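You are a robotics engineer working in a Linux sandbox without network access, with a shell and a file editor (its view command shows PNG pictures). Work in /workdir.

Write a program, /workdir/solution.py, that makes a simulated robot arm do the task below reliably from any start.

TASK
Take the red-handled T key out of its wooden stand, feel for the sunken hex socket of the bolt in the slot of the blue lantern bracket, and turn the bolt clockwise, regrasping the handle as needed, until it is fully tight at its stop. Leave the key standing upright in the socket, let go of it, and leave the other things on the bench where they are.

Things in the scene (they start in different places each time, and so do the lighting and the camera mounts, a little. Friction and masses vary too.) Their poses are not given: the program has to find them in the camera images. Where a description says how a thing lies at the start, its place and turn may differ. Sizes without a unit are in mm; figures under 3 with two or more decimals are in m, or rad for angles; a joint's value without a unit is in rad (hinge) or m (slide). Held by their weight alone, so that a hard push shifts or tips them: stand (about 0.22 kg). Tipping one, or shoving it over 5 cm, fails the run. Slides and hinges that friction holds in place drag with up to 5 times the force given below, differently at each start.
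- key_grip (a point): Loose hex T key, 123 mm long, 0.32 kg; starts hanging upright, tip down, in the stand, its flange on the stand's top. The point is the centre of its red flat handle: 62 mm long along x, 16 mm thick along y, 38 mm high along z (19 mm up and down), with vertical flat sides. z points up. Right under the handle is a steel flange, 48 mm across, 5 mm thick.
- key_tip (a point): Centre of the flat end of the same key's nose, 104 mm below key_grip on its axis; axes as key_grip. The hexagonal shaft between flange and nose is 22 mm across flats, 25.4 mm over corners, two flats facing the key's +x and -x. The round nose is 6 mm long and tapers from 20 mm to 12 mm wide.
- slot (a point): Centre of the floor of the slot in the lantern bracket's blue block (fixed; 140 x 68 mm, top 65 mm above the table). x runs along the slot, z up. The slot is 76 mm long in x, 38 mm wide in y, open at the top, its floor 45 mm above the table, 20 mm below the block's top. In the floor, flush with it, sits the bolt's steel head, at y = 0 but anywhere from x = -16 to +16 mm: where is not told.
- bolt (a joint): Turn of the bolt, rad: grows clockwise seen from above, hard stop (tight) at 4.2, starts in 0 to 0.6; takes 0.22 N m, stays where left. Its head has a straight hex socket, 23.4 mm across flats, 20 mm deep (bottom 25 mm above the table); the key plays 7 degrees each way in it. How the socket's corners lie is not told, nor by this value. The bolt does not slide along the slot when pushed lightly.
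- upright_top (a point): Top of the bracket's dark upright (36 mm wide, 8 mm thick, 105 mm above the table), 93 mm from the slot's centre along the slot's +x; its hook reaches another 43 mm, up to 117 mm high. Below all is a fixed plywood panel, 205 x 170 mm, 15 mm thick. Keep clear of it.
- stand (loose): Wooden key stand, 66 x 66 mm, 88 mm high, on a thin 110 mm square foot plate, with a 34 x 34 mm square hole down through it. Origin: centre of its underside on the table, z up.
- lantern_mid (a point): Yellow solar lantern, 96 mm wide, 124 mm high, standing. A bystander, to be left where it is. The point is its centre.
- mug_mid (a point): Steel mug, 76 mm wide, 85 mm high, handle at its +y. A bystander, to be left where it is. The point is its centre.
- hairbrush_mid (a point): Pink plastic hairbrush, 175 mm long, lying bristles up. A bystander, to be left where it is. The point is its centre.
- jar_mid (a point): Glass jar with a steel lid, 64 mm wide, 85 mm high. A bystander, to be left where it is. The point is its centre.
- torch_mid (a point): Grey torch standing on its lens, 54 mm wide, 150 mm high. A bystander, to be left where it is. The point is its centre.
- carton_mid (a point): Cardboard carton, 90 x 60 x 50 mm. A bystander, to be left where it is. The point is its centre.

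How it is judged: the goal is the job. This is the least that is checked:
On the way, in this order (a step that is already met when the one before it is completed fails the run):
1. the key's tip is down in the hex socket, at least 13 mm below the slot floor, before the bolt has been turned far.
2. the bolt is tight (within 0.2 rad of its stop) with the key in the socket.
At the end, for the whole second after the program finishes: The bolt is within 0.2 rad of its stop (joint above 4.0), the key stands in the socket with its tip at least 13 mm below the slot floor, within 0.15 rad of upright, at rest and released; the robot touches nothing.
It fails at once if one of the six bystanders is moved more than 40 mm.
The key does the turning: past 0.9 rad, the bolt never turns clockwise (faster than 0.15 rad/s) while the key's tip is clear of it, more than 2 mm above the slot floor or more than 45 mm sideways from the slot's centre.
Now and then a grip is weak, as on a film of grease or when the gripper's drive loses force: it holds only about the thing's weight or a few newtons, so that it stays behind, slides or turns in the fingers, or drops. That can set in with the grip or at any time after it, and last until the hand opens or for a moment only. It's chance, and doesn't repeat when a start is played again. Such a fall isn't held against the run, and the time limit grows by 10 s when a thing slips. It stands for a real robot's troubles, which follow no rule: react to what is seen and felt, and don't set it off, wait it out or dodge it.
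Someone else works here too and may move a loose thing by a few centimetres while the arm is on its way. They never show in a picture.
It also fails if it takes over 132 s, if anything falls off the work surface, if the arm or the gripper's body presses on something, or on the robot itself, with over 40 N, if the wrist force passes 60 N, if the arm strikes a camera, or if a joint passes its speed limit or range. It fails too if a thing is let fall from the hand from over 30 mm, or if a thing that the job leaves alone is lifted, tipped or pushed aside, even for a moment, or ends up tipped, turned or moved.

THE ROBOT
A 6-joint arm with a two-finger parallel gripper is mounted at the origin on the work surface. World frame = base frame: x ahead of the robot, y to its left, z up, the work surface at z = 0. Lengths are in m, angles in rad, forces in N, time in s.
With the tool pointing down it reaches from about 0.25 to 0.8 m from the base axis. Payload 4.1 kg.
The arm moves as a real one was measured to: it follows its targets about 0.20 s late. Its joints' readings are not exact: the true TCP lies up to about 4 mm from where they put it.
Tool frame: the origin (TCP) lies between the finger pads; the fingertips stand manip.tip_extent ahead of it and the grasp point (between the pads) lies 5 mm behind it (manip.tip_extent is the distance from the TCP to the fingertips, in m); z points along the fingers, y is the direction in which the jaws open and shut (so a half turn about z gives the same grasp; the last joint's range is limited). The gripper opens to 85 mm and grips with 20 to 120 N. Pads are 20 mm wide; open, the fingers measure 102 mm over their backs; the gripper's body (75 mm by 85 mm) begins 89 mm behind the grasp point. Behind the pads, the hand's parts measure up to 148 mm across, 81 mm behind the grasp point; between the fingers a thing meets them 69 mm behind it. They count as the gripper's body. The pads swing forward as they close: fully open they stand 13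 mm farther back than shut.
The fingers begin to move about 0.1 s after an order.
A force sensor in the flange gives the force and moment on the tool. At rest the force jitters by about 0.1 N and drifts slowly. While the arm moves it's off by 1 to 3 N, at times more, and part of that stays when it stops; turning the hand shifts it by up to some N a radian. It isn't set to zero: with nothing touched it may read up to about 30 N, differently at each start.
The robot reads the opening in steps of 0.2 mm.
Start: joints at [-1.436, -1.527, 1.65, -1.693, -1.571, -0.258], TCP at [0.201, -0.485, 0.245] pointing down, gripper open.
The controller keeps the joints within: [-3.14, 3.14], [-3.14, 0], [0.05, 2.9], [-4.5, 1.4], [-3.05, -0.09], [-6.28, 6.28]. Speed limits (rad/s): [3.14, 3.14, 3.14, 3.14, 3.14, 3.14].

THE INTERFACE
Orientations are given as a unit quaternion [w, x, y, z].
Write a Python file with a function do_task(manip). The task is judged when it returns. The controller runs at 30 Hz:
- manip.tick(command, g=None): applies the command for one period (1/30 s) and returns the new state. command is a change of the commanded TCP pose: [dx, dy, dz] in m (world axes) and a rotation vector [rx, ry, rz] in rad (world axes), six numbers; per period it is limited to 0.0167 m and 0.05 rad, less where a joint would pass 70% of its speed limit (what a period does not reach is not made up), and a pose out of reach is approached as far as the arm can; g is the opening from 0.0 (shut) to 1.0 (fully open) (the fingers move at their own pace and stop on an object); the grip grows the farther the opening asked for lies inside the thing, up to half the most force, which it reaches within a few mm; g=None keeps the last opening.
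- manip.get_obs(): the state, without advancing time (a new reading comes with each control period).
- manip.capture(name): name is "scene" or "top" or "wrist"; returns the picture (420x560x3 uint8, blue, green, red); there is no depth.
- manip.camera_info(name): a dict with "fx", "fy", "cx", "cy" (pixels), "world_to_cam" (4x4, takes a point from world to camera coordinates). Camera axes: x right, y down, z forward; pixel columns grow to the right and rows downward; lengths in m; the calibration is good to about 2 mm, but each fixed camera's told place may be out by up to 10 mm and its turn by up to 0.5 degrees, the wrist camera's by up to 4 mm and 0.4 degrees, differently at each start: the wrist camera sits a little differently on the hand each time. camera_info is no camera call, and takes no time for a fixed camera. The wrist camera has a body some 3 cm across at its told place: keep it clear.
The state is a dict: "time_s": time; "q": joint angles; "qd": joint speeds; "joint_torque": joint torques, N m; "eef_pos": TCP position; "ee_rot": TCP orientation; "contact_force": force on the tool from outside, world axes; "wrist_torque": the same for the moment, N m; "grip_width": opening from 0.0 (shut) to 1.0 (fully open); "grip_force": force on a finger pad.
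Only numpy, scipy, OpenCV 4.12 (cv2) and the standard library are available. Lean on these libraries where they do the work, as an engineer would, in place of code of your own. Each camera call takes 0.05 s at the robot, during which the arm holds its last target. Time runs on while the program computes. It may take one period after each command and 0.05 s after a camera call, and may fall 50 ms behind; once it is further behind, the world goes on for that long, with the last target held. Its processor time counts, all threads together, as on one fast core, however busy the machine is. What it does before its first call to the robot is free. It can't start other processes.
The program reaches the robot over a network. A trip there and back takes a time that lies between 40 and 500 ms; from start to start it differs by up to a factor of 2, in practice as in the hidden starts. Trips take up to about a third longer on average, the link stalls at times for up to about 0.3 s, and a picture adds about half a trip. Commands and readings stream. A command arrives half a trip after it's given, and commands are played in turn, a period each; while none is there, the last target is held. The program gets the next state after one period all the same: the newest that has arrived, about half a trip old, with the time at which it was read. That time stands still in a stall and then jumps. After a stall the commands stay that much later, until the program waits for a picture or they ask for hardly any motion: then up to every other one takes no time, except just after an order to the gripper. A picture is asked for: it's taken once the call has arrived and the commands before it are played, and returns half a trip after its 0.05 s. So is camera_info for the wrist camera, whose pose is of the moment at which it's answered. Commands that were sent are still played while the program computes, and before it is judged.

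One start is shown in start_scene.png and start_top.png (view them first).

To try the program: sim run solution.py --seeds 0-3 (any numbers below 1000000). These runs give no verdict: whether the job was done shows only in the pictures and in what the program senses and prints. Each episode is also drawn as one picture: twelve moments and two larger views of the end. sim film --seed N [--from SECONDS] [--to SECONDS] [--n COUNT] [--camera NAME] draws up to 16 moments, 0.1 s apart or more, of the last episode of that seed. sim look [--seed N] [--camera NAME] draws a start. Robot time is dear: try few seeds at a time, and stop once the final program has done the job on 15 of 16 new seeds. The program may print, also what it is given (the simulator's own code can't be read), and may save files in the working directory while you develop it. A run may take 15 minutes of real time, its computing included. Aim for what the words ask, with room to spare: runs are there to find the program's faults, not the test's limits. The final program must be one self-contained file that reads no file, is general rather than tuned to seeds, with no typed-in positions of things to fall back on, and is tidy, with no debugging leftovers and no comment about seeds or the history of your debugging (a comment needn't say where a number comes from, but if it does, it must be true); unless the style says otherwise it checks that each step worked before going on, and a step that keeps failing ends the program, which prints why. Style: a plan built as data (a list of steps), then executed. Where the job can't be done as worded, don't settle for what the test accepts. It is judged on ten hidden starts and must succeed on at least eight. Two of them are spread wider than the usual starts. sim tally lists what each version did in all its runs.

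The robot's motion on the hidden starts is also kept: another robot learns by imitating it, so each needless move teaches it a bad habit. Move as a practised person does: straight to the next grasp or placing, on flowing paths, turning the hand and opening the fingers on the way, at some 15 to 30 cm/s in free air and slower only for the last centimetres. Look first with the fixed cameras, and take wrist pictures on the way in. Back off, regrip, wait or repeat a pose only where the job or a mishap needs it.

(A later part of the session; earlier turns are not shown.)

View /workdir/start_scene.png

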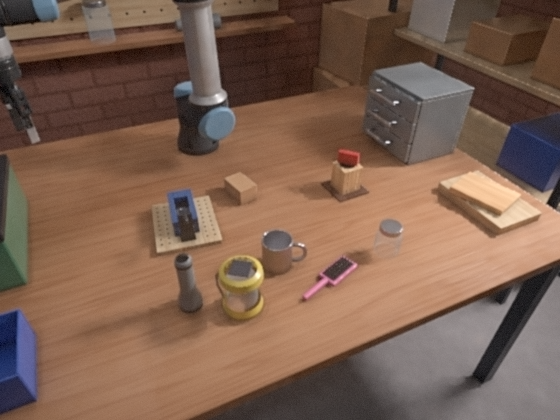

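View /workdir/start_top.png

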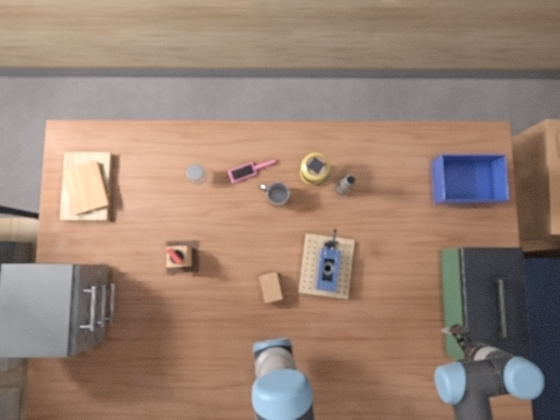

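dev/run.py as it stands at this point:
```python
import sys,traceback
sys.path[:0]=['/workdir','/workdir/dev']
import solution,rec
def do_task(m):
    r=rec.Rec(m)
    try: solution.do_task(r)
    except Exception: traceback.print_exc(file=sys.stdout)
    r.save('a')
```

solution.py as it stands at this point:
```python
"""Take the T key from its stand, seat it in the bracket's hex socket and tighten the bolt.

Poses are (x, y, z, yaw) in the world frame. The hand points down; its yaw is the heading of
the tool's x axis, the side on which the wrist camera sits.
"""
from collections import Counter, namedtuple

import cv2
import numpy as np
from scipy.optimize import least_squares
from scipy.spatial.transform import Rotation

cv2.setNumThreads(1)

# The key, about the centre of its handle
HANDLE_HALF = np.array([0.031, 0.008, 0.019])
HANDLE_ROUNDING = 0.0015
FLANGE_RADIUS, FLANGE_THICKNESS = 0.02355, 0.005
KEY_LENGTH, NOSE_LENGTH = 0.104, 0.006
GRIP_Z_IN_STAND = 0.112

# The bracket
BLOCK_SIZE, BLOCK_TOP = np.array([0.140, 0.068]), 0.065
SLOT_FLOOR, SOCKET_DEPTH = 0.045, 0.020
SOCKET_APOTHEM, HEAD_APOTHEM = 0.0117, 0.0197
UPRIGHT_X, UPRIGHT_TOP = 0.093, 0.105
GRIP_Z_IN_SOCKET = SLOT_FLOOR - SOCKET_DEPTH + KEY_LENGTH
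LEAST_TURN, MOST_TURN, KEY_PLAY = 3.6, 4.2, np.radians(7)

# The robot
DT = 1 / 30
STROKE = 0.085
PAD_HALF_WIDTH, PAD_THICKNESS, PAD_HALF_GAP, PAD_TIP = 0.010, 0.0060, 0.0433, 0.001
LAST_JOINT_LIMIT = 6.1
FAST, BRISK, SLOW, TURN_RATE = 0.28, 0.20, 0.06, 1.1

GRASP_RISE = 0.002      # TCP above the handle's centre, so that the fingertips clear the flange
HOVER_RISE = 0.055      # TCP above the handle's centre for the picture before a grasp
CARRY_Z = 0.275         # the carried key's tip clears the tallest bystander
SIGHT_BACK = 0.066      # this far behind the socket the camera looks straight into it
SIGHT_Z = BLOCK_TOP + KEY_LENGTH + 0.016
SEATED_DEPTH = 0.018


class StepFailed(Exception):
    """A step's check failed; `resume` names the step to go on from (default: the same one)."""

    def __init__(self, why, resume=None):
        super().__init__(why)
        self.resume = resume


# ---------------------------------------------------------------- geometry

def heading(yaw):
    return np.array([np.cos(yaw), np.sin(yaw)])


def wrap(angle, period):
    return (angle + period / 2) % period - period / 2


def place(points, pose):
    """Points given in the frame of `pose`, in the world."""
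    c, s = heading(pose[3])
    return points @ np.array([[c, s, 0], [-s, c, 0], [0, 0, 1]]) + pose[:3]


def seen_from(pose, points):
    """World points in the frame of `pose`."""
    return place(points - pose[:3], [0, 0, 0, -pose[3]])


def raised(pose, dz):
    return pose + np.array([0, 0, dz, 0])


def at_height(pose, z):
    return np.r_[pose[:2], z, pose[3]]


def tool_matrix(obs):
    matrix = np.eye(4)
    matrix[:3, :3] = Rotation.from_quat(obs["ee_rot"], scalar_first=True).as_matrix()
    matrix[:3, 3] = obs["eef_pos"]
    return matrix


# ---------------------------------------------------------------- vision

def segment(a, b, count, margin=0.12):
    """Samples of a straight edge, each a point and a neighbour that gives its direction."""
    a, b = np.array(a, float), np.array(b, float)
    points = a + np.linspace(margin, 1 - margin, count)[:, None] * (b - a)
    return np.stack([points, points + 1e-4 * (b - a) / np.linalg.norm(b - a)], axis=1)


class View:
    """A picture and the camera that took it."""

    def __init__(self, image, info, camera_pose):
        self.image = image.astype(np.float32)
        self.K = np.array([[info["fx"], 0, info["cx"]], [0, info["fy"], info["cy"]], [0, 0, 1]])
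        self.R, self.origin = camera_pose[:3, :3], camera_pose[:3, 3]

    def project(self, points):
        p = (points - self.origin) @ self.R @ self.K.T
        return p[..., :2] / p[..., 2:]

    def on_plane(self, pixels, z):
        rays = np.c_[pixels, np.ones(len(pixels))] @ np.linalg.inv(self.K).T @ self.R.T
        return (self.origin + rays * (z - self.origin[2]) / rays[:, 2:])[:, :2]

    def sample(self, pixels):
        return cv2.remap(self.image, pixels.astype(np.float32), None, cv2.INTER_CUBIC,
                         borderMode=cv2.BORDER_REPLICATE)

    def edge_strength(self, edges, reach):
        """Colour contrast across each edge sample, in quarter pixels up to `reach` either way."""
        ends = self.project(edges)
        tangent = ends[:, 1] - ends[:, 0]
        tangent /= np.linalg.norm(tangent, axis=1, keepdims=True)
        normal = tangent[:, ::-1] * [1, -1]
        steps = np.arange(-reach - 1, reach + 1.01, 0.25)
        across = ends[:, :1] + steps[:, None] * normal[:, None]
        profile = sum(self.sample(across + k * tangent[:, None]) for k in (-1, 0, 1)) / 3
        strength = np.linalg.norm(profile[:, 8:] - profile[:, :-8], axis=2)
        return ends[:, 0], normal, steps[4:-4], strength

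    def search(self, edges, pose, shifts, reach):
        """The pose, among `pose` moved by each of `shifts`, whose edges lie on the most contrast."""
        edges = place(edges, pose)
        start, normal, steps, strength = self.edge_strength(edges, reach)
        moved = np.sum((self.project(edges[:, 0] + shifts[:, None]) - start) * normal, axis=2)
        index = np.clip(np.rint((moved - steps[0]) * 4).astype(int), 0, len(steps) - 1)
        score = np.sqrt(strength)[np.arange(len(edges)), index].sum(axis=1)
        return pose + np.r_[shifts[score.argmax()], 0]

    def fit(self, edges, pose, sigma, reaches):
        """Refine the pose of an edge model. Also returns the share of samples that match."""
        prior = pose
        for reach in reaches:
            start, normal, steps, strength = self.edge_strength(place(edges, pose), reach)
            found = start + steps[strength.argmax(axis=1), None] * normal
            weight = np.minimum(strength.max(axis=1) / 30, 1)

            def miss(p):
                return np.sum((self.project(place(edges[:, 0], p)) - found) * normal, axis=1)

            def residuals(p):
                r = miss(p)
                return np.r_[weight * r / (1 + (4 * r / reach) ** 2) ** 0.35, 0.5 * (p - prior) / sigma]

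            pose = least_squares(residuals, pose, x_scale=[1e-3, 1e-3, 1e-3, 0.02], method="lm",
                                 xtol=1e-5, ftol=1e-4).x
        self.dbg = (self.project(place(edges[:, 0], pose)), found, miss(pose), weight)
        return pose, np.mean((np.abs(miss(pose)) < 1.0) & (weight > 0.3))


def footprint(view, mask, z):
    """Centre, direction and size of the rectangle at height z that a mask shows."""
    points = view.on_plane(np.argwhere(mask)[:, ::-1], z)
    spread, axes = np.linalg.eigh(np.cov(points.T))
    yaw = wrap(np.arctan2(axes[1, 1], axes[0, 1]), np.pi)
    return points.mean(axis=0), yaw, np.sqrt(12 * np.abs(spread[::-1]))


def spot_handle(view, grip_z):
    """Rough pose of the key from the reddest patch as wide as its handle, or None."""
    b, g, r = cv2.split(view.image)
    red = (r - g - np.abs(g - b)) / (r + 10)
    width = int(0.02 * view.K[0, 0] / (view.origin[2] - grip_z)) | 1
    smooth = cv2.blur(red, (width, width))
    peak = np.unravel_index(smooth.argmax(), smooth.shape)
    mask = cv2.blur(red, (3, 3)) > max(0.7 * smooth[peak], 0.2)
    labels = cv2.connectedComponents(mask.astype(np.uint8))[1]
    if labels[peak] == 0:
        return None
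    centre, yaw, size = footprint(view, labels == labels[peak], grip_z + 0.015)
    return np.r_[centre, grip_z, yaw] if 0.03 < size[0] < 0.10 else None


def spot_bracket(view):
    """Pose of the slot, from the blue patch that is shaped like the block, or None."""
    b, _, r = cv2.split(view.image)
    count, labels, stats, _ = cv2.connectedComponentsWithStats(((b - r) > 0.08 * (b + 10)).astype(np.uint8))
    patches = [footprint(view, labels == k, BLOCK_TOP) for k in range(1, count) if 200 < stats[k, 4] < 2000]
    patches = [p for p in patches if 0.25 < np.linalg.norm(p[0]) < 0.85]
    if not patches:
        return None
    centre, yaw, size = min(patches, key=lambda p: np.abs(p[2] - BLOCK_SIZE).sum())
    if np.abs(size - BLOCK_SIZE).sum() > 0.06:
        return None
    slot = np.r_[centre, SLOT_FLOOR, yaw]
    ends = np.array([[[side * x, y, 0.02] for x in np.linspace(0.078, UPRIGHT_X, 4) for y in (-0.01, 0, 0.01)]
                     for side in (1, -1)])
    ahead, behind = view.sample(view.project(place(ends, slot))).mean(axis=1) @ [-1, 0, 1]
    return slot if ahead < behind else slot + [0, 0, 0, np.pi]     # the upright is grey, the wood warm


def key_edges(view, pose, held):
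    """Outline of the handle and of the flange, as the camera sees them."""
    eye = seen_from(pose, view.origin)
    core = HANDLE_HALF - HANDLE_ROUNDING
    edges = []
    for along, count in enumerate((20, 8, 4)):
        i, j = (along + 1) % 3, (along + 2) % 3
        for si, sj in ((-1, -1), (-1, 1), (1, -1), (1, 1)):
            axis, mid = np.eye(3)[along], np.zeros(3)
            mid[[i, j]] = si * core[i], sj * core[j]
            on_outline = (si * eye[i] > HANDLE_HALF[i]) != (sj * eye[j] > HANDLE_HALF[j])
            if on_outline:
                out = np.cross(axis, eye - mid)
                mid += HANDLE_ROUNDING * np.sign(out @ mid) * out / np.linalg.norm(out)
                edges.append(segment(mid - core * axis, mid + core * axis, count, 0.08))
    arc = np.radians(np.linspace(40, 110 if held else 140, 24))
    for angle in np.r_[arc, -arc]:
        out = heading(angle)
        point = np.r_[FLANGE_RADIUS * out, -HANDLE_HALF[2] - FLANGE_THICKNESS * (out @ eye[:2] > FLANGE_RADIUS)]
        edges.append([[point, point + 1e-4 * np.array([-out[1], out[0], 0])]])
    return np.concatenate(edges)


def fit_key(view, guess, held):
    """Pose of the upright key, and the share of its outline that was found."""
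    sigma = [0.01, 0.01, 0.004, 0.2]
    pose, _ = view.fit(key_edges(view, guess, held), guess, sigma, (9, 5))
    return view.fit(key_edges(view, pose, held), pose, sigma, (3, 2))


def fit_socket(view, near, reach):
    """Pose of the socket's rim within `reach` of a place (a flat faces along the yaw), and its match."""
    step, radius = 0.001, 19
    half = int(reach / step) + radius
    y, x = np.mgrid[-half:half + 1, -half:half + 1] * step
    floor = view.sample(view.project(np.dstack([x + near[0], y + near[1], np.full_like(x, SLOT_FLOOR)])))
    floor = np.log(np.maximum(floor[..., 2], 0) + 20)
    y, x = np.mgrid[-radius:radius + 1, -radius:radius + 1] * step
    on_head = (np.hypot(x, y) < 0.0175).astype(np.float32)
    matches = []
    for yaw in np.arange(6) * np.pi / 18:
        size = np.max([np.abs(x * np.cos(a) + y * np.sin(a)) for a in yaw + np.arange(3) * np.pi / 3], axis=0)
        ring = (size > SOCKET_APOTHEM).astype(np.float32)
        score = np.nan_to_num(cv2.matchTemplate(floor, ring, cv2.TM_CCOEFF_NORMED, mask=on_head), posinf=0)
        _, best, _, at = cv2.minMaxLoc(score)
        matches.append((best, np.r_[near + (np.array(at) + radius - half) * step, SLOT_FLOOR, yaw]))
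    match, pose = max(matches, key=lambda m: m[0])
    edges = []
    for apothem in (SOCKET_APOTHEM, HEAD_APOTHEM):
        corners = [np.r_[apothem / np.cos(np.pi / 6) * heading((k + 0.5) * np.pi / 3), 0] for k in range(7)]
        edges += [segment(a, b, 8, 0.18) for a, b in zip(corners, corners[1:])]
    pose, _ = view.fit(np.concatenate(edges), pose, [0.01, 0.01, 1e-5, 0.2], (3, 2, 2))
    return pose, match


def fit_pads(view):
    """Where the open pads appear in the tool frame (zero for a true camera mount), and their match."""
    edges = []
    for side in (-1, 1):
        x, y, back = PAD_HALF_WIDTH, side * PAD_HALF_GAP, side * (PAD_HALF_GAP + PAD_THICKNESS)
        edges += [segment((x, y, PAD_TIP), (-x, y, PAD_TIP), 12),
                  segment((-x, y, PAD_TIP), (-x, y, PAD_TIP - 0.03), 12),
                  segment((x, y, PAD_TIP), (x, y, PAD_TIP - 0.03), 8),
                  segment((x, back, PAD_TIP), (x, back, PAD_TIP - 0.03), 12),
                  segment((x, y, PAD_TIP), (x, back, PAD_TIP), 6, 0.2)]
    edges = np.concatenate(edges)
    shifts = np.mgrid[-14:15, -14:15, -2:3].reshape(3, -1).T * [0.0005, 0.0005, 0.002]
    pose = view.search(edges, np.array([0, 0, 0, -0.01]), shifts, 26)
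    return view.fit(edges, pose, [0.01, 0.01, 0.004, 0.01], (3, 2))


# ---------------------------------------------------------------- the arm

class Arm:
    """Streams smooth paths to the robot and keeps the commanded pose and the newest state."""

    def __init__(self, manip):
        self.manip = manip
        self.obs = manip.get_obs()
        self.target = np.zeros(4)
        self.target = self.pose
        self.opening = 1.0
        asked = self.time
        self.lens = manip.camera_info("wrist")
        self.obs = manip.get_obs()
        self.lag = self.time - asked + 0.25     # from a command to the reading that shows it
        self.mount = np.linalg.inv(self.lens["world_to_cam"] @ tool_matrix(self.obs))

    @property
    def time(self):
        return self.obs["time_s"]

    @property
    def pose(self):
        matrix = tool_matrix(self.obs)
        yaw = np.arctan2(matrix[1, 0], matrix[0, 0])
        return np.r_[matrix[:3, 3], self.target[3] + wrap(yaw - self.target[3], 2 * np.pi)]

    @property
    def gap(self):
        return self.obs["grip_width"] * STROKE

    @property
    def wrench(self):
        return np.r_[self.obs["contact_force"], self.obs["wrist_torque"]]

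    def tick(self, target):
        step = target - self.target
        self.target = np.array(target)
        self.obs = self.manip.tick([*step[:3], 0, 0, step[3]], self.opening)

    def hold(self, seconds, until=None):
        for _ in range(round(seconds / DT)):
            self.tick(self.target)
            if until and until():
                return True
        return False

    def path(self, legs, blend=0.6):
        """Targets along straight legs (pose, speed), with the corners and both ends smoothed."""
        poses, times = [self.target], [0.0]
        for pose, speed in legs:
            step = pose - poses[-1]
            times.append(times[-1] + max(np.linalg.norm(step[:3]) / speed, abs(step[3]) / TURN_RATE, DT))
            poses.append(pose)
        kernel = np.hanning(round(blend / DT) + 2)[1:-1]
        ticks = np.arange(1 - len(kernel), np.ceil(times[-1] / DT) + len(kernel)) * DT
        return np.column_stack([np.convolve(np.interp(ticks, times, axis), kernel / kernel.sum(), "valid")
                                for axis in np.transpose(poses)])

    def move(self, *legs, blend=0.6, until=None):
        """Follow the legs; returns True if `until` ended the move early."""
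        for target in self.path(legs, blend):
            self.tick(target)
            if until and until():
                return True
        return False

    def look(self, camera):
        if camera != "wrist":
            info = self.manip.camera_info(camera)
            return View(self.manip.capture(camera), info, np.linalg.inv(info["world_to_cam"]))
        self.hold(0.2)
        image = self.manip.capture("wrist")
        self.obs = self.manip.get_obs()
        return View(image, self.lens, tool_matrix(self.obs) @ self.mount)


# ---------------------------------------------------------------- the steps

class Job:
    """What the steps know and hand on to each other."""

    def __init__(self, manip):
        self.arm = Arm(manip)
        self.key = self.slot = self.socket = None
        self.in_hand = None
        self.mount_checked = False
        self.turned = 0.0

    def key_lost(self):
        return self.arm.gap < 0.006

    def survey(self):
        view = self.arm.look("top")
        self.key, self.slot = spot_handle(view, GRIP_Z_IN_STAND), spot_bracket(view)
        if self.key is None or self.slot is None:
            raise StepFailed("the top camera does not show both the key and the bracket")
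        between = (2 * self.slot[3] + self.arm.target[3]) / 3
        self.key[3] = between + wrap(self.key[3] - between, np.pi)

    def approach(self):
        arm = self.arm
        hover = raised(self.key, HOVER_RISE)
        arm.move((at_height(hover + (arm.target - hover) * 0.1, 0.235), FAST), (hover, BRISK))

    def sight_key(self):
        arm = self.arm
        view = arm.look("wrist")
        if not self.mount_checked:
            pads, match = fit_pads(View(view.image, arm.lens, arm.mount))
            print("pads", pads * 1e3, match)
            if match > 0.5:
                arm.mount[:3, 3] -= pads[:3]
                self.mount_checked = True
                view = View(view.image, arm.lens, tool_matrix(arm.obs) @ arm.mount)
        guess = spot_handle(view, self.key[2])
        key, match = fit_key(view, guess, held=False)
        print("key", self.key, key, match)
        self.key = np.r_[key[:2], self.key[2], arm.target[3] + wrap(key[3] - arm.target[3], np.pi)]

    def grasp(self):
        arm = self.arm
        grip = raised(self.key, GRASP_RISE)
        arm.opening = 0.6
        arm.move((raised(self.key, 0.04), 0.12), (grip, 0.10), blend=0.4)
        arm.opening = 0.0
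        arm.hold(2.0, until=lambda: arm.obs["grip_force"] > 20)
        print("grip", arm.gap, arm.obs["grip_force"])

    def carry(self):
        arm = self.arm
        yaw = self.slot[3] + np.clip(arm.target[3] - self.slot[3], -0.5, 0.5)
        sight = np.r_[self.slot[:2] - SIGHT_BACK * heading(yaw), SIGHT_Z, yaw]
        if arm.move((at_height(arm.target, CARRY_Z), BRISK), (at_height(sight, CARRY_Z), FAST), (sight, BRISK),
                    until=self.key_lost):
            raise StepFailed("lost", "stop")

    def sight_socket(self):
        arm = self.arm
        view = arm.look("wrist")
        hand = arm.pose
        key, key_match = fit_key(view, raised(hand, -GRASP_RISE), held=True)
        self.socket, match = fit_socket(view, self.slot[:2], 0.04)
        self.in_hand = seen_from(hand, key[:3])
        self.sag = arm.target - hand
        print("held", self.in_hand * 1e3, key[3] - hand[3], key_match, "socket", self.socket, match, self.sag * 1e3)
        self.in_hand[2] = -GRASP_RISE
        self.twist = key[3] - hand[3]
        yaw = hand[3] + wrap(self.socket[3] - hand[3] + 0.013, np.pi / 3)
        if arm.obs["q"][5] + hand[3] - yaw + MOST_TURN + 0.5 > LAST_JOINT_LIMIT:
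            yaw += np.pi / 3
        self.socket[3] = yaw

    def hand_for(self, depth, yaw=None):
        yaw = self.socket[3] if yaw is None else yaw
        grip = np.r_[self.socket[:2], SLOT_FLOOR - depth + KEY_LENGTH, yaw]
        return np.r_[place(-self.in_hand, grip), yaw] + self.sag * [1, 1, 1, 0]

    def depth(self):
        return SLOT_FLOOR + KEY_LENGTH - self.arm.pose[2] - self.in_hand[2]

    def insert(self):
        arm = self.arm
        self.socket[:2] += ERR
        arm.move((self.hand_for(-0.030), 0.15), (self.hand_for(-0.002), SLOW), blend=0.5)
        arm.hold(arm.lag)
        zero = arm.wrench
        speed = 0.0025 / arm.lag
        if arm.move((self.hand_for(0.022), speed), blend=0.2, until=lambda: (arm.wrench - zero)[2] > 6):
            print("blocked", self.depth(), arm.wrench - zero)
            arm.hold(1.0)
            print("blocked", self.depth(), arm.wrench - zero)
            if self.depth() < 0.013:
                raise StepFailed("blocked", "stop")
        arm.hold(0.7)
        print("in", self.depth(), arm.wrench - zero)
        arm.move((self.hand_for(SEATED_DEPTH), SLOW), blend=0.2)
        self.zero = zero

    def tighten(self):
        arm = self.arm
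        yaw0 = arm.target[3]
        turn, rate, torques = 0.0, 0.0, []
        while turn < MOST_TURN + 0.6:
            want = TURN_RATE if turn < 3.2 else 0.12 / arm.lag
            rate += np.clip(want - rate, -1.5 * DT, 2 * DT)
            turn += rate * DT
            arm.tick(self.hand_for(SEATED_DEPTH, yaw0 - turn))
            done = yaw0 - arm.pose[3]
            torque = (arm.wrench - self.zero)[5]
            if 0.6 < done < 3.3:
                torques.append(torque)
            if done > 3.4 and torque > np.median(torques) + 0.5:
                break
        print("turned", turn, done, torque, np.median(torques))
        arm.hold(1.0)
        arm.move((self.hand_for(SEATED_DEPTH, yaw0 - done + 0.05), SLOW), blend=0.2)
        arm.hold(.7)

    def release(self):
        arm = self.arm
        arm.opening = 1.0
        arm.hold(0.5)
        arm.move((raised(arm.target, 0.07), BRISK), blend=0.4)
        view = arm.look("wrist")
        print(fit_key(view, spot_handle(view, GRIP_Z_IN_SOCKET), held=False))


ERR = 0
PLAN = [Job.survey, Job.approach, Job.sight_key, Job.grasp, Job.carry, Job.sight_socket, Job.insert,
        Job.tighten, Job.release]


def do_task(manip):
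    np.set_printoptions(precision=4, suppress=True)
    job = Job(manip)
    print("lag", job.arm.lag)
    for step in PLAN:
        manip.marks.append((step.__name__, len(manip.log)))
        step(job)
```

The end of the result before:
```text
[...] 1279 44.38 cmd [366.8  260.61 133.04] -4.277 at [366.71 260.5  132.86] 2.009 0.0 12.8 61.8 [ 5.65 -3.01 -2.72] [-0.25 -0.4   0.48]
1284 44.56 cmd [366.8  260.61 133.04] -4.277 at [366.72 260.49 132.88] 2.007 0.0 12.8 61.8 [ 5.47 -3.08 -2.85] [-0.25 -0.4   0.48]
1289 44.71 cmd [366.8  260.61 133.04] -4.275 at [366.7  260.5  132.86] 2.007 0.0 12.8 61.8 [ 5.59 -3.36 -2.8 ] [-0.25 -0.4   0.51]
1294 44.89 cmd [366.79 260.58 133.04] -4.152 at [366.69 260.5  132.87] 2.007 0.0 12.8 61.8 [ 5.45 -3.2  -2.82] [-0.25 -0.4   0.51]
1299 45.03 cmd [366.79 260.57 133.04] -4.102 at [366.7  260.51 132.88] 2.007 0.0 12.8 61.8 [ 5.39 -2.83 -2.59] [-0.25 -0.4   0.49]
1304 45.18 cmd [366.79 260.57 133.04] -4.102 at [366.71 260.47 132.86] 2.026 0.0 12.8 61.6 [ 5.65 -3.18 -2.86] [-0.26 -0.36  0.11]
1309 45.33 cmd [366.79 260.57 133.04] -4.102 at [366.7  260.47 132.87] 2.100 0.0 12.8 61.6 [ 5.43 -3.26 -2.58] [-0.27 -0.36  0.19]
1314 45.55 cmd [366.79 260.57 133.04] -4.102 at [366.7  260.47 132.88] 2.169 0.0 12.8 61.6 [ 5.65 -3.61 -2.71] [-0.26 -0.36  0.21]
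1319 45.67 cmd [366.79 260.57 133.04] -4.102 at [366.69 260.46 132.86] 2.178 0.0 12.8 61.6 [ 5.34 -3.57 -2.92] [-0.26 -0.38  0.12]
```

```bash
cd /workdir; python3 - <<'E'
s=open('solution.py').read()
s=s[:s.index("# ---------------------------------------------------------------- the arm")]
a=s.index("GRASP_RISE = ");b=s.index("# ---------------------------------------------------------------- geometry")
s=s[:a]+'''CAMERA_ROLL = np.radians(0.9)   # of the wrist camera's told mount, measured by hand-eye calibration
TIP_STIFFNESS = 550.0           # wrist moment per sideways deflection of the held key's tip, N m / m

GRASP_RISE = 0.002      # TCP above the handle's centre, so that the fingertips clear the flange
HOVER_RISE = 0.055      # TCP above the handle's centre for a picture of the standing key
AJAR = 0.6              # opening on the way to and from the handle
CARRY_Z = 0.275         # the carried key's tip clears the tallest bystander
SIGHT_BACK = 0.064      # this far behind the socket the camera looks straight into it
SIGHT_Z = BLOCK_TOP + KEY_LENGTH + 0.020
FEEL_DEPTH, SEATED_DEPTH = 0.0045, 0.0175

# Readings come late, so near a contact the target may only lead the newest one by this much.
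PUSH_LEAD, TURN_LEAD = 0.0024, 0.09
TOUCH_FORCE, STOP_TORQUE = 6.0, 0.15


class Mishap(Exception):
    """A step's check failed. The message is a key of REMEDIES."""


'''+s[b:]
s+='''# ---------------------------------------------------------------- the arm

class Arm:
    """Streams smooth paths to the robot and keeps the commanded pose and the newest state."""

    def __init__(self, manip):
        self.manip = manip
        self.lens = manip.camera_info("wrist")
        self.obs = manip.get_obs()
        self.mount = np.linalg.inv(self.lens["world_to_cam"] @ tool_matrix(self.obs))
        self.mount[:3, :3] = Rotation.from_euler("z", CAMERA_ROLL).as_matrix() @ self.mount[:3, :3]
        self.target = np.zeros(4)
        self.target = self.pose
        self.opening = 1.0
        self.trips = []

    @property
    def pose(self):
        matrix = tool_matrix(self.obs)
        yaw = np.arctan2(matrix[1, 0], matrix[0, 0])
        return np.r_[matrix[:3, 3], self.target[3] + wrap(yaw - self.target[3], 2 * np.pi)]

    @property
    def gap(self):
        return self.obs["grip_width"] * STROKE

    @property
    def wrench(self):
        return np.r_[self.obs["contact_force"], self.obs["wrist_torque"]]

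    @property
    def lag(self):
        """Time from a command to the reading that shows it."""
        return 0.24 + np.median(self.trips)

    @property
    def turn_left(self):
        """How far the last joint can still turn the hand clockwise from its target."""
        return LAST_JOINT_LIMIT - self.obs["q"][5] - (self.pose[3] - self.target[3])

    def tick(self, target):
        step = target - self.target
        self.target = np.array(target)
        self.obs = self.manip.tick([*step[:3], 0, 0, step[3]], self.opening)

    def follow(self, targets, until=None):
        """Send the targets in turn; returns True if `until` cut that short."""
        for target in targets:
            self.tick(target)
            if until and until():
                return True
        return False

    def hold(self, seconds, until=None):
        return self.follow([self.target] * round(seconds / DT), until)

    def move(self, *legs, blend=0.6, until=None):
        """Go along straight legs (pose, speed), with the corners and both ends smoothed."""
        poses, times = [self.target], [0.0]
        for pose, speed in legs:
            step = pose - poses[-1]
            times.append(times[-1] + max(np.linalg.norm(step[:3]) / speed, abs(step[3]) / TURN_RATE, DT))
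            poses.append(pose)
        kernel = np.hanning(round(blend / DT) + 2)[1:-1]
        ticks = np.arange(2 - len(kernel), np.ceil(times[-1] / DT) + len(kernel)) * DT
        path = [np.convolve(np.interp(ticks, times, axis), kernel / kernel.sum(), "valid")
                for axis in np.transpose(poses)]
        return self.follow(np.transpose(path), until)

    def look(self, camera):
        if camera == "wrist":
            self.hold(0.2)
        asked = self.obs["time_s"]
        image = self.manip.capture(camera)
        self.obs = self.manip.get_obs()
        self.trips.append(max(self.obs["time_s"] - asked - 0.05, 0) / 1.5)
        if camera == "wrist":
            return View(image, self.lens, tool_matrix(self.obs) @ self.mount)
        info = self.manip.camera_info(camera)
        return View(image, info, np.linalg.inv(info["world_to_cam"]))


# ---------------------------------------------------------------- the steps

class Job:
    """The steps, and what they hand on to each other."""

    def __init__(self, manip):
        self.arm = Arm(manip)
        self.key = None             # the standing key's pose
        self.slot = None
        self.socket = None          # the socket's rim; its yaw is the key's when it goes in
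        self.in_hand = None         # the handle's centre, seen from the hand
        self.height_bias = 0.0      # of heights measured with the wrist camera
        self.mount_checked = False
        self.free_wrench = None     # the wrist sensor's reading while nothing is touched
        self.drag = None            # the bolt's running torque

    def key_lost(self):
        return self.arm.gap < 0.006

    def grip_weak(self):
        return self.arm.obs["grip_force"] < 45 or not 0.010 < self.arm.gap < 0.0145

    def hand_for(self, depth, yaw):
        """The hand's pose that holds the key's tip this deep in the socket."""
        grip = np.r_[self.socket[:2], SLOT_FLOOR - depth + KEY_LENGTH, yaw]
        return np.r_[place(-self.in_hand, grip), yaw]

    def depth(self, hand):
        return SLOT_FLOOR + KEY_LENGTH - hand[2] - self.in_hand[2]

    def standing_key(self, view, grip_z):
        """The pose of the key that stands in a wrist picture, turned as near the hand as it can be."""
        guess = spot_handle(view, grip_z)
        if guess is None:
            return None
        key, match = fit_key(view, guess, held=False)
        print("  key", key, match)
        key[3] = self.arm.target[3] + wrap(key[3] - self.arm.target[3], np.pi)
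        return key if match > 0.5 and abs(key[2] - grip_z) < 0.015 else None

    def survey(self):
        view = self.arm.look("top")
        self.key, self.slot = spot_handle(view, GRIP_Z_IN_STAND), spot_bracket(view)
        if self.key is None or self.slot is None:
            raise Mishap("the top camera does not show the key and the bracket")
        on_the_way = (2 * self.slot[3] + self.arm.target[3]) / 3
        self.key[3] = on_the_way + wrap(self.key[3] - on_the_way, np.pi)

    def reach(self):
        arm = self.arm
        arm.opening = 1.0
        hover = raised(self.key, HOVER_RISE)
        way = hover - arm.target
        distance = np.linalg.norm(way[:2])
        over_bystanders = [(at_height(hover - way * 0.07 / distance, 0.215), FAST)] if distance > 0.12 else []
        arm.move(*over_bystanders, (hover, BRISK))

    def sight_key(self):
        arm = self.arm
        view = arm.look("wrist")
        if not self.mount_checked:
            pads, match = fit_pads(View(view.image, arm.lens, arm.mount))
            print("  pads", pads * 1e3, match)
            if match > 0.5:
                arm.mount[:3, 3] -= pads[:3]
                self.mount_checked = True
                view = View(view.image, arm.lens, tool_matrix(arm.obs) @ arm.mount)
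        key = self.standing_key(view, self.key[2])
        if key is None:
            raise Mishap("the key is not where it was seen")
        self.height_bias = key[2] - self.key[2]
        self.key = at_height(key, self.key[2])

    def grasp(self):
        arm = self.arm
        arm.opening = AJAR
        free = arm.wrench
        if arm.move((raised(self.key, 0.04), 0.12), (raised(self.key, GRASP_RISE), 0.10), blend=0.4,
                    until=lambda: (arm.wrench - free)[2] > 12):
            raise Mishap("the fingers missed the handle")
        arm.hold(0.1)
        arm.opening = 0.0
        if not arm.hold(arm.lag + 0.8, until=lambda: not self.grip_weak()):
            raise Mishap("the fingers missed the handle")

    def carry(self):
        arm = self.arm
        yaw = self.slot[3] + np.clip(arm.target[3] - self.slot[3], -0.5, 0.5)
        sight = np.r_[self.slot[:2] - SIGHT_BACK * heading(yaw), SIGHT_Z, yaw]
        if arm.move((at_height(arm.target, CARRY_Z), BRISK), (at_height(sight, CARRY_Z), FAST), (sight, BRISK),
                    until=self.key_lost):
            raise Mishap("the key slipped out of the hand")

    def sight_socket(self):
        arm = self.arm
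        view = arm.look("wrist")
        if self.key_lost():
            raise Mishap("the key slipped out of the hand")
        hand = arm.pose
        key, key_match = fit_key(view, raised(hand, self.height_bias - GRASP_RISE), held=True)
        socket, socket_match = fit_socket(view, self.slot[:2], 0.045)
        self.in_hand = seen_from(hand, key[:3]) - [0, 0, self.height_bias]
        print("  held", self.in_hand * 1e3, key[3] - hand[3], key_match, "socket", socket, socket_match, arm.lag)
        if key_match < 0.4 or socket_match < 0.6:
            raise Mishap("the wrist camera does not show the key and the socket")
        turn = wrap(socket[3] - hand[3], np.pi / 3)
        if arm.turn_left + turn < MOST_TURN + 0.5:
            turn += np.pi / 3
        self.socket = np.r_[socket[:2] + (arm.target - hand)[:2], SLOT_FLOOR, hand[3] + turn]

    def aim(self):
        yaw = self.socket[3]
        above = self.hand_for(SLOT_FLOOR - BLOCK_TOP - 0.008, yaw)
        self.arm.move((above, 0.15), (self.hand_for(-0.002, yaw), SLOW), blend=0.5)
        self.free_wrench = None

    def insert(self):
        arm, yaw = self.arm, self.socket[3]
        depth, deadline = self.depth(arm.target), arm.obs["time_s"] + 15
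        readings = []
        while (reached := self.depth(arm.pose)) < SEATED_DEPTH - PUSH_LEAD:
            if self.key_lost():
                raise Mishap("the key slipped out of the hand")
            if self.free_wrench is None:
                readings.append(arm.wrench)
                if reached > -0.003:
                    self.free_wrench = np.median(readings[-8:], axis=0)
            elif (arm.wrench - self.free_wrench)[2] > TOUCH_FORCE or arm.obs["time_s"] > deadline:
                print("  blocked", reached, arm.wrench - self.free_wrench)
                raise Mishap("the nose missed the socket" if reached < 0.003 else "the hexagon caught on the rim")
            limit = min(max(reached, -0.002) + PUSH_LEAD, SEATED_DEPTH)
            depth = max(depth, min(depth + PUSH_LEAD / arm.lag * DT, limit))
            arm.tick(self.hand_for(depth, yaw))
        arm.tick(self.hand_for(SEATED_DEPTH, yaw))
        print("  in", arm.wrench - self.free_wrench)

    def feel_centre(self):
        """Run the nose once round the socket's walls and take the centre of where it touched."""
        arm, yaw = self.arm, self.socket[3]
        centre = self.hand_for(FEEL_DEPTH, yaw)
        arm.move((centre, SLOW), blend=0.1)
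        touches = []

        def note_touch():
            moment = (arm.wrench - self.free_wrench)[3:5]
            if np.linalg.norm(moment) > 0.15 and self.depth(arm.pose) < FEEL_DEPTH + 0.0006:
                touches.append((arm.pose - centre)[:2] + moment[::-1] * [-1, 1] / TIP_STIFFNESS)

        share = np.linspace(0, 1, 70)
        radius = 0.0045 * np.interp(share, [0, 0.12, 0.88, 1], [0, 1, 1, 0])
        circle = radius * heading(2.6 * np.pi * share)
        arm.follow(centre + np.c_[circle.T, np.zeros((len(share), 2))], until=note_touch)
        arm.hold(arm.lag, until=note_touch)
        if len(touches) < 15:
            raise Mishap("the nose missed the socket")
        walls = heading(yaw + np.arange(6) * np.pi / 3)
        fit = least_squares(lambda p: np.r_[((touches - p[:2]) @ walls).max(axis=1) - p[2], p[2] - 0.0026],
                            [0, 0, 0.0026], loss="soft_l1", f_scale=3e-4, x_scale=1e-3, gtol=1e-12)
        print("  felt", seen_from(np.r_[0, 0, 0, yaw], np.r_[fit.x[:2], 0]) * 1e3, fit.x[2] * 1e3, len(touches), np.std(fit.fun) * 1e3)
        self.socket[:2] += fit.x[:2]
        arm.move((self.hand_for(FEEL_DEPTH, yaw), SLOW), blend=0.2)

    def tighten(self):
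        """Turn briskly as far as the stop cannot be, then gently until the torque rises."""
        arm = self.arm
        start = yaw = arm.target[3]
        depth = self.depth(arm.target)
        brisk_end = self.socket[3] - LEAST_TURN
        rate, torques, level, last = 0.0, [], None, start
        while True:
            now, torque = arm.pose[3], (arm.wrench - self.free_wrench)[5]
            turned = self.socket[3] - now
            if self.grip_weak():
                raise Mishap("the grip gave way while turning")
            if self.drag is None and start - now > 0.4:
                torques.append(torque)
                if start - now > 0.8:
                    self.drag = np.median(torques)
            if self.drag is not None:
                level = self.drag if level is None else level
                if start - now > 0.4:       # follow the sensor's drift as the hand turns
                    drift = 0.15 * abs(now - last)
                    level += np.clip(torque - level, -drift, drift)
                if turned > LEAST_TURN - 0.2 and torque > level + STOP_TORQUE:
                    print("  stop", turned, torque, level, self.drag, now - yaw)
                    return
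            if turned > MOST_TURN + 2 * KEY_PLAY + 0.3 or arm.turn_left < 0:
                raise Mishap("no stop was felt")
            gentle = TURN_LEAD / arm.lag
            rate = min(rate + 2.5 * DT, TURN_RATE, np.sqrt(gentle ** 2 + 4 * max(yaw - brisk_end, 0)))
            yaw = min(yaw, max(yaw - rate * DT, min(now, brisk_end) - TURN_LEAD))
            last = now
            arm.tick(self.hand_for(depth, yaw))

    def let_go(self):
        arm = self.arm
        arm.opening = AJAR
        if not arm.hold(arm.lag + 1.0, until=lambda: arm.gap > 0.022):
            raise Mishap("the fingers did not open")

    def withdraw(self):
        arm = self.arm
        arm.move((at_height(arm.target, GRIP_Z_IN_SOCKET + HOVER_RISE), BRISK), blend=0.4)

    def inspect(self):
        key = self.standing_key(self.arm.look("wrist"), GRIP_Z_IN_SOCKET)
        print("  end", (key[:2] - self.socket[:2]) * 1e3, (key[2] - self.height_bias - GRIP_Z_IN_SOCKET) * 1e3)


# ---------------------------------------------------------------- the plan

PLAN = [Job.survey, Job.reach, Job.sight_key, Job.grasp, Job.carry, Job.sight_socket, Job.aim, Job.insert,
        Job.tighten, Job.let_go, Job.withdraw, Job.inspect]

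Remedy = namedtuple("Remedy", "steps resume tries")
REMEDIES = {
    "the key slipped out of the hand": Remedy([], Job.reach, 4),
    "the hexagon caught on the rim": Remedy([Job.feel_centre], Job.insert, 4),
}


def do_task(manip):
    np.set_printoptions(precision=4, suppress=True)
    job, steps, mishaps = Job(manip), list(PLAN), Counter()
    while steps:
        step = steps.pop(0)
        manip.marks.append((step.__name__, len(manip.log)))
        try:
            step(job)
        except Mishap as mishap:
            why = str(mishap)
            mishaps[why] += 1
            print(f"{job.arm.obs['time_s']:.1f} s, {step.__name__}: {why}")
            remedy = REMEDIES.get(why)
            if remedy is None or mishaps[why] > remedy.tries:
                print("Giving up.")
                return
            steps = remedy.steps + PLAN[PLAN.index(remedy.resume):]
    print("The bolt is tight and the key stands in its socket.")
'''
open('solution.py','w').write(s)
E
sed -i "s/r.save('a')/r.save('c')/" dev/run.py; sim run dev/run.py --seeds 0-5
```

```text
seed 0: ran (19.16 s, 0.07 s of it while the program computed)
  peaks (forces smoothed over 0.04 s; joint_speed as a share of its limit): {'wrist_N': 9.32, 'joint_speed': 0.43}
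  printed:
      pads [-1.7797 -0.4138 -1.4713 -3.4257] 0.67
      key [0.4077 0.3421 0.1121 1.2204] 0.7857142857142857
      held [-0.5678 -0.7548 -5.1143] 0.015162210239220042 0.5892857142857143 socket [ 0.4162 -0.1484  0.045   0.7858] 0.8917798399925232 0.47893333333333354
      blocked 0.008953864261457473 [-0.9353  0.0727  6.231   0.1287  0.2224  0.0038]
    14.6 s, insert: the hexagon caught on the rim
    17.6 s, feel_centre: the nose missed the socket
    Giving up.
    /workdir/dev/runs/c_76_240.pkl
seed 1: ran (27.18 s, 0.08 s of it while the program computed)
  peaks (forces smoothed over 0.04 s; joint_speed as a share of its limit): {'wrist_N': 7.7, 'joint_speed': 0.35}
  printed:
      pads [-1.2142 -4.0114 -0.396  -5.3131] 0.83
      key [ 0.5491 -0.2506  0.1117 -0.1828] 0.6785714285714286
      held [-0.847  -0.5555 -2.3292] -0.007862214908444881 0.7053571428571429 socket [ 0.4199  0.0961  0.045  -0.1271] 0.8813846707344055 0.5844
      in [-1.32   -0.2196  0.0306 -0.1563  0.141  -0.0097]
      stop 4.143326614154452 0.809516308817098 0.6500207729605395 0.5224200417848459 0.08155828605109328
      key [ 0.4202  0.0951  0.1309 -0.9633] 0.75
      end [ 0.1607 -1.0678] 2.2086516406294443
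    The bolt is tight and the key stands in its socket.
    /workdir/dev/runs/c_21_62.pkl
seed 2: ran (34.68 s, 0.06 s of it while the program computed)
  peaks (forces smoothed over 0.04 s; joint_speed as a share of its limit): {'wrist_N': 7.83, 'joint_speed': 0.35}
  printed:
      pads [-2.8423 -0.3409 -1.771  10.1832] 0.8
      key [ 0.4953  0.1746  0.1068 -1.0837] 0.7857142857142857
    8.1 s, carry: the key slipped out of the hand
      key [ 0.4954  0.1736  0.1074 -1.1115] 0.7946428571428571
      held [-0.4466 -0.2814 -2.1969] 0.01843451548354136 0.7321428571428571 socket [ 0.5614 -0.1643  0.045   0.2576] 0.8772412538528442 0.6956
      in [-0.83   -0.1447  0.5178  0.1347  0.1428  0.0045]
      stop 4.032992172473584 0.4142576457784155 0.18230421814837514 0.35133272170620833 0.06819600659228797
      key [ 0.5617 -0.1638  0.1276  1.5721] 0.6607142857142857
      end [0.0582 0.608 ] 3.1710103858507424
    The bolt is tight and the key stands in its socket.
    /workdir/dev/runs/c_6_206.pkl
seed 3: ran (24.37 s, 0.07 s of it while the program computed)
  peaks (forces smoothed over 0.04 s; joint_speed as a share of its limit): {'wrist_N': 7.01, 'joint_speed': 0.35}
  printed:
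      pads [ 0.2818 -0.8359 -3.7769  7.7605] 0.79
      key [ 0.5304 -0.273   0.1089 -0.4935] 0.8125
      held [-0.6892 -0.0982 -2.2106] 8.253950718345449e-05 0.7142857142857143 socket [0.3669 0.2613 0.045  0.765 ] 0.8898516893386841 0.528933333333333
      in [-0.5263 -0.421   0.6365 -0.191   0.1812  0.0121]
      stop 3.8034370462223657 0.4479933347812358 0.2668601633138446 0.360326428597851 0.08223183162002812
      key [ 0.3667  0.2601  0.1286 -0.8034] 0.8035714285714286
      end [-0.3754 -1.2829] 2.7183332146556993
    The bolt is tight and the key stands in its socket.
    /workdir/dev/runs/c_68_8.pkl
seed 4: ran (35.18 s, 0.07 s of it while the program computed)
  peaks (forces smoothed over 0.04 s; joint_speed as a share of its limit): {'wrist_N': 13.25, 'joint_speed': 0.35}
  printed:
      pads [ 0.7883 -0.7503  1.1659  4.9206] 0.71
      key [ 0.6025  0.3001  0.1082 -0.5244] 0.7857142857142857
      held [-0.3548 -0.081  -1.5004] 0.006413855736689622 0.7946428571428571 socket [ 0.5334 -0.146   0.045  -0.0607] 0.9117410182952881 0.6456000000000002
      blocked 0.005203584540849265 [-0.4895 -0.2564  6.2801  0.2163  0.2493  0.0189]
    15.7 s, insert: the hexagon caught on the rim
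      felt [-1.2854 -0.9476  0.    ] 1.9910112560644309 67 0.16894691135196419
      in [ 0.4189  0.5363  0.6184  0.0139  0.0109 -0.0108]
      stop 4.206462949839083 0.8449719301086122 0.6611055559681985 0.7120754575457747 0.07746000015001187
      key [ 0.5326 -0.1472  0.1285 -0.9911] 0.8482142857142857
      end [ 0.3627 -0.1613] 3.245342742813434
    The bolt is tight and the key stands in its socket.
    /workdir/dev/runs/c_170_51.pkl
seed 5: ran (22.67 s, 0.07 s of it while the program computed)
  peaks (forces smoothed over 0.04 s; joint_speed as a share of its limit): {'wrist_N': 7.0, 'joint_speed': 0.35}
  printed:
      pads [ 2.741   0.2105 -0.1018 21.055 ] 0.78
      key [ 0.5071 -0.2548  0.108  -1.1463] 0.7678571428571429
      held [-0.0892 -0.1699 -2.0311] 0.014492605763103072 0.7767857142857143 socket [0.564  0.1047 0.045  0.7994] 0.8334788680076599 0.5344666666666665
      in [-0.3358 -0.3126  0.3514  0.0126  0.067   0.0168]
      stop 3.4267685119394753 0.9072085052156964 0.2946693906264507 0.382318481681823 0.2168606853222883
      key [ 0.5637  0.1045  0.1283 -0.5592] 0.8839285714285714
      end [-0.4024 -0.2456] 3.344008763538908
    The bolt is tight and the key stands in its socket.
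    /workdir/dev/runs/c_32_33.pkl
seed 0 drawn, picture: /workdir/pics/film_21_0.png
seed 1 drawn, picture: /workdir/pics/film_21_1.png
seed 2 drawn, picture: /workdir/pics/film_21_2.png
seed 3 drawn, picture: /workdir/pics/film_21_3.png
seed 4 drawn, picture: /workdir/pics/film_21_4.png
seed 5 drawn, picture: /workdir/pics/film_21_5.png
6 run
```

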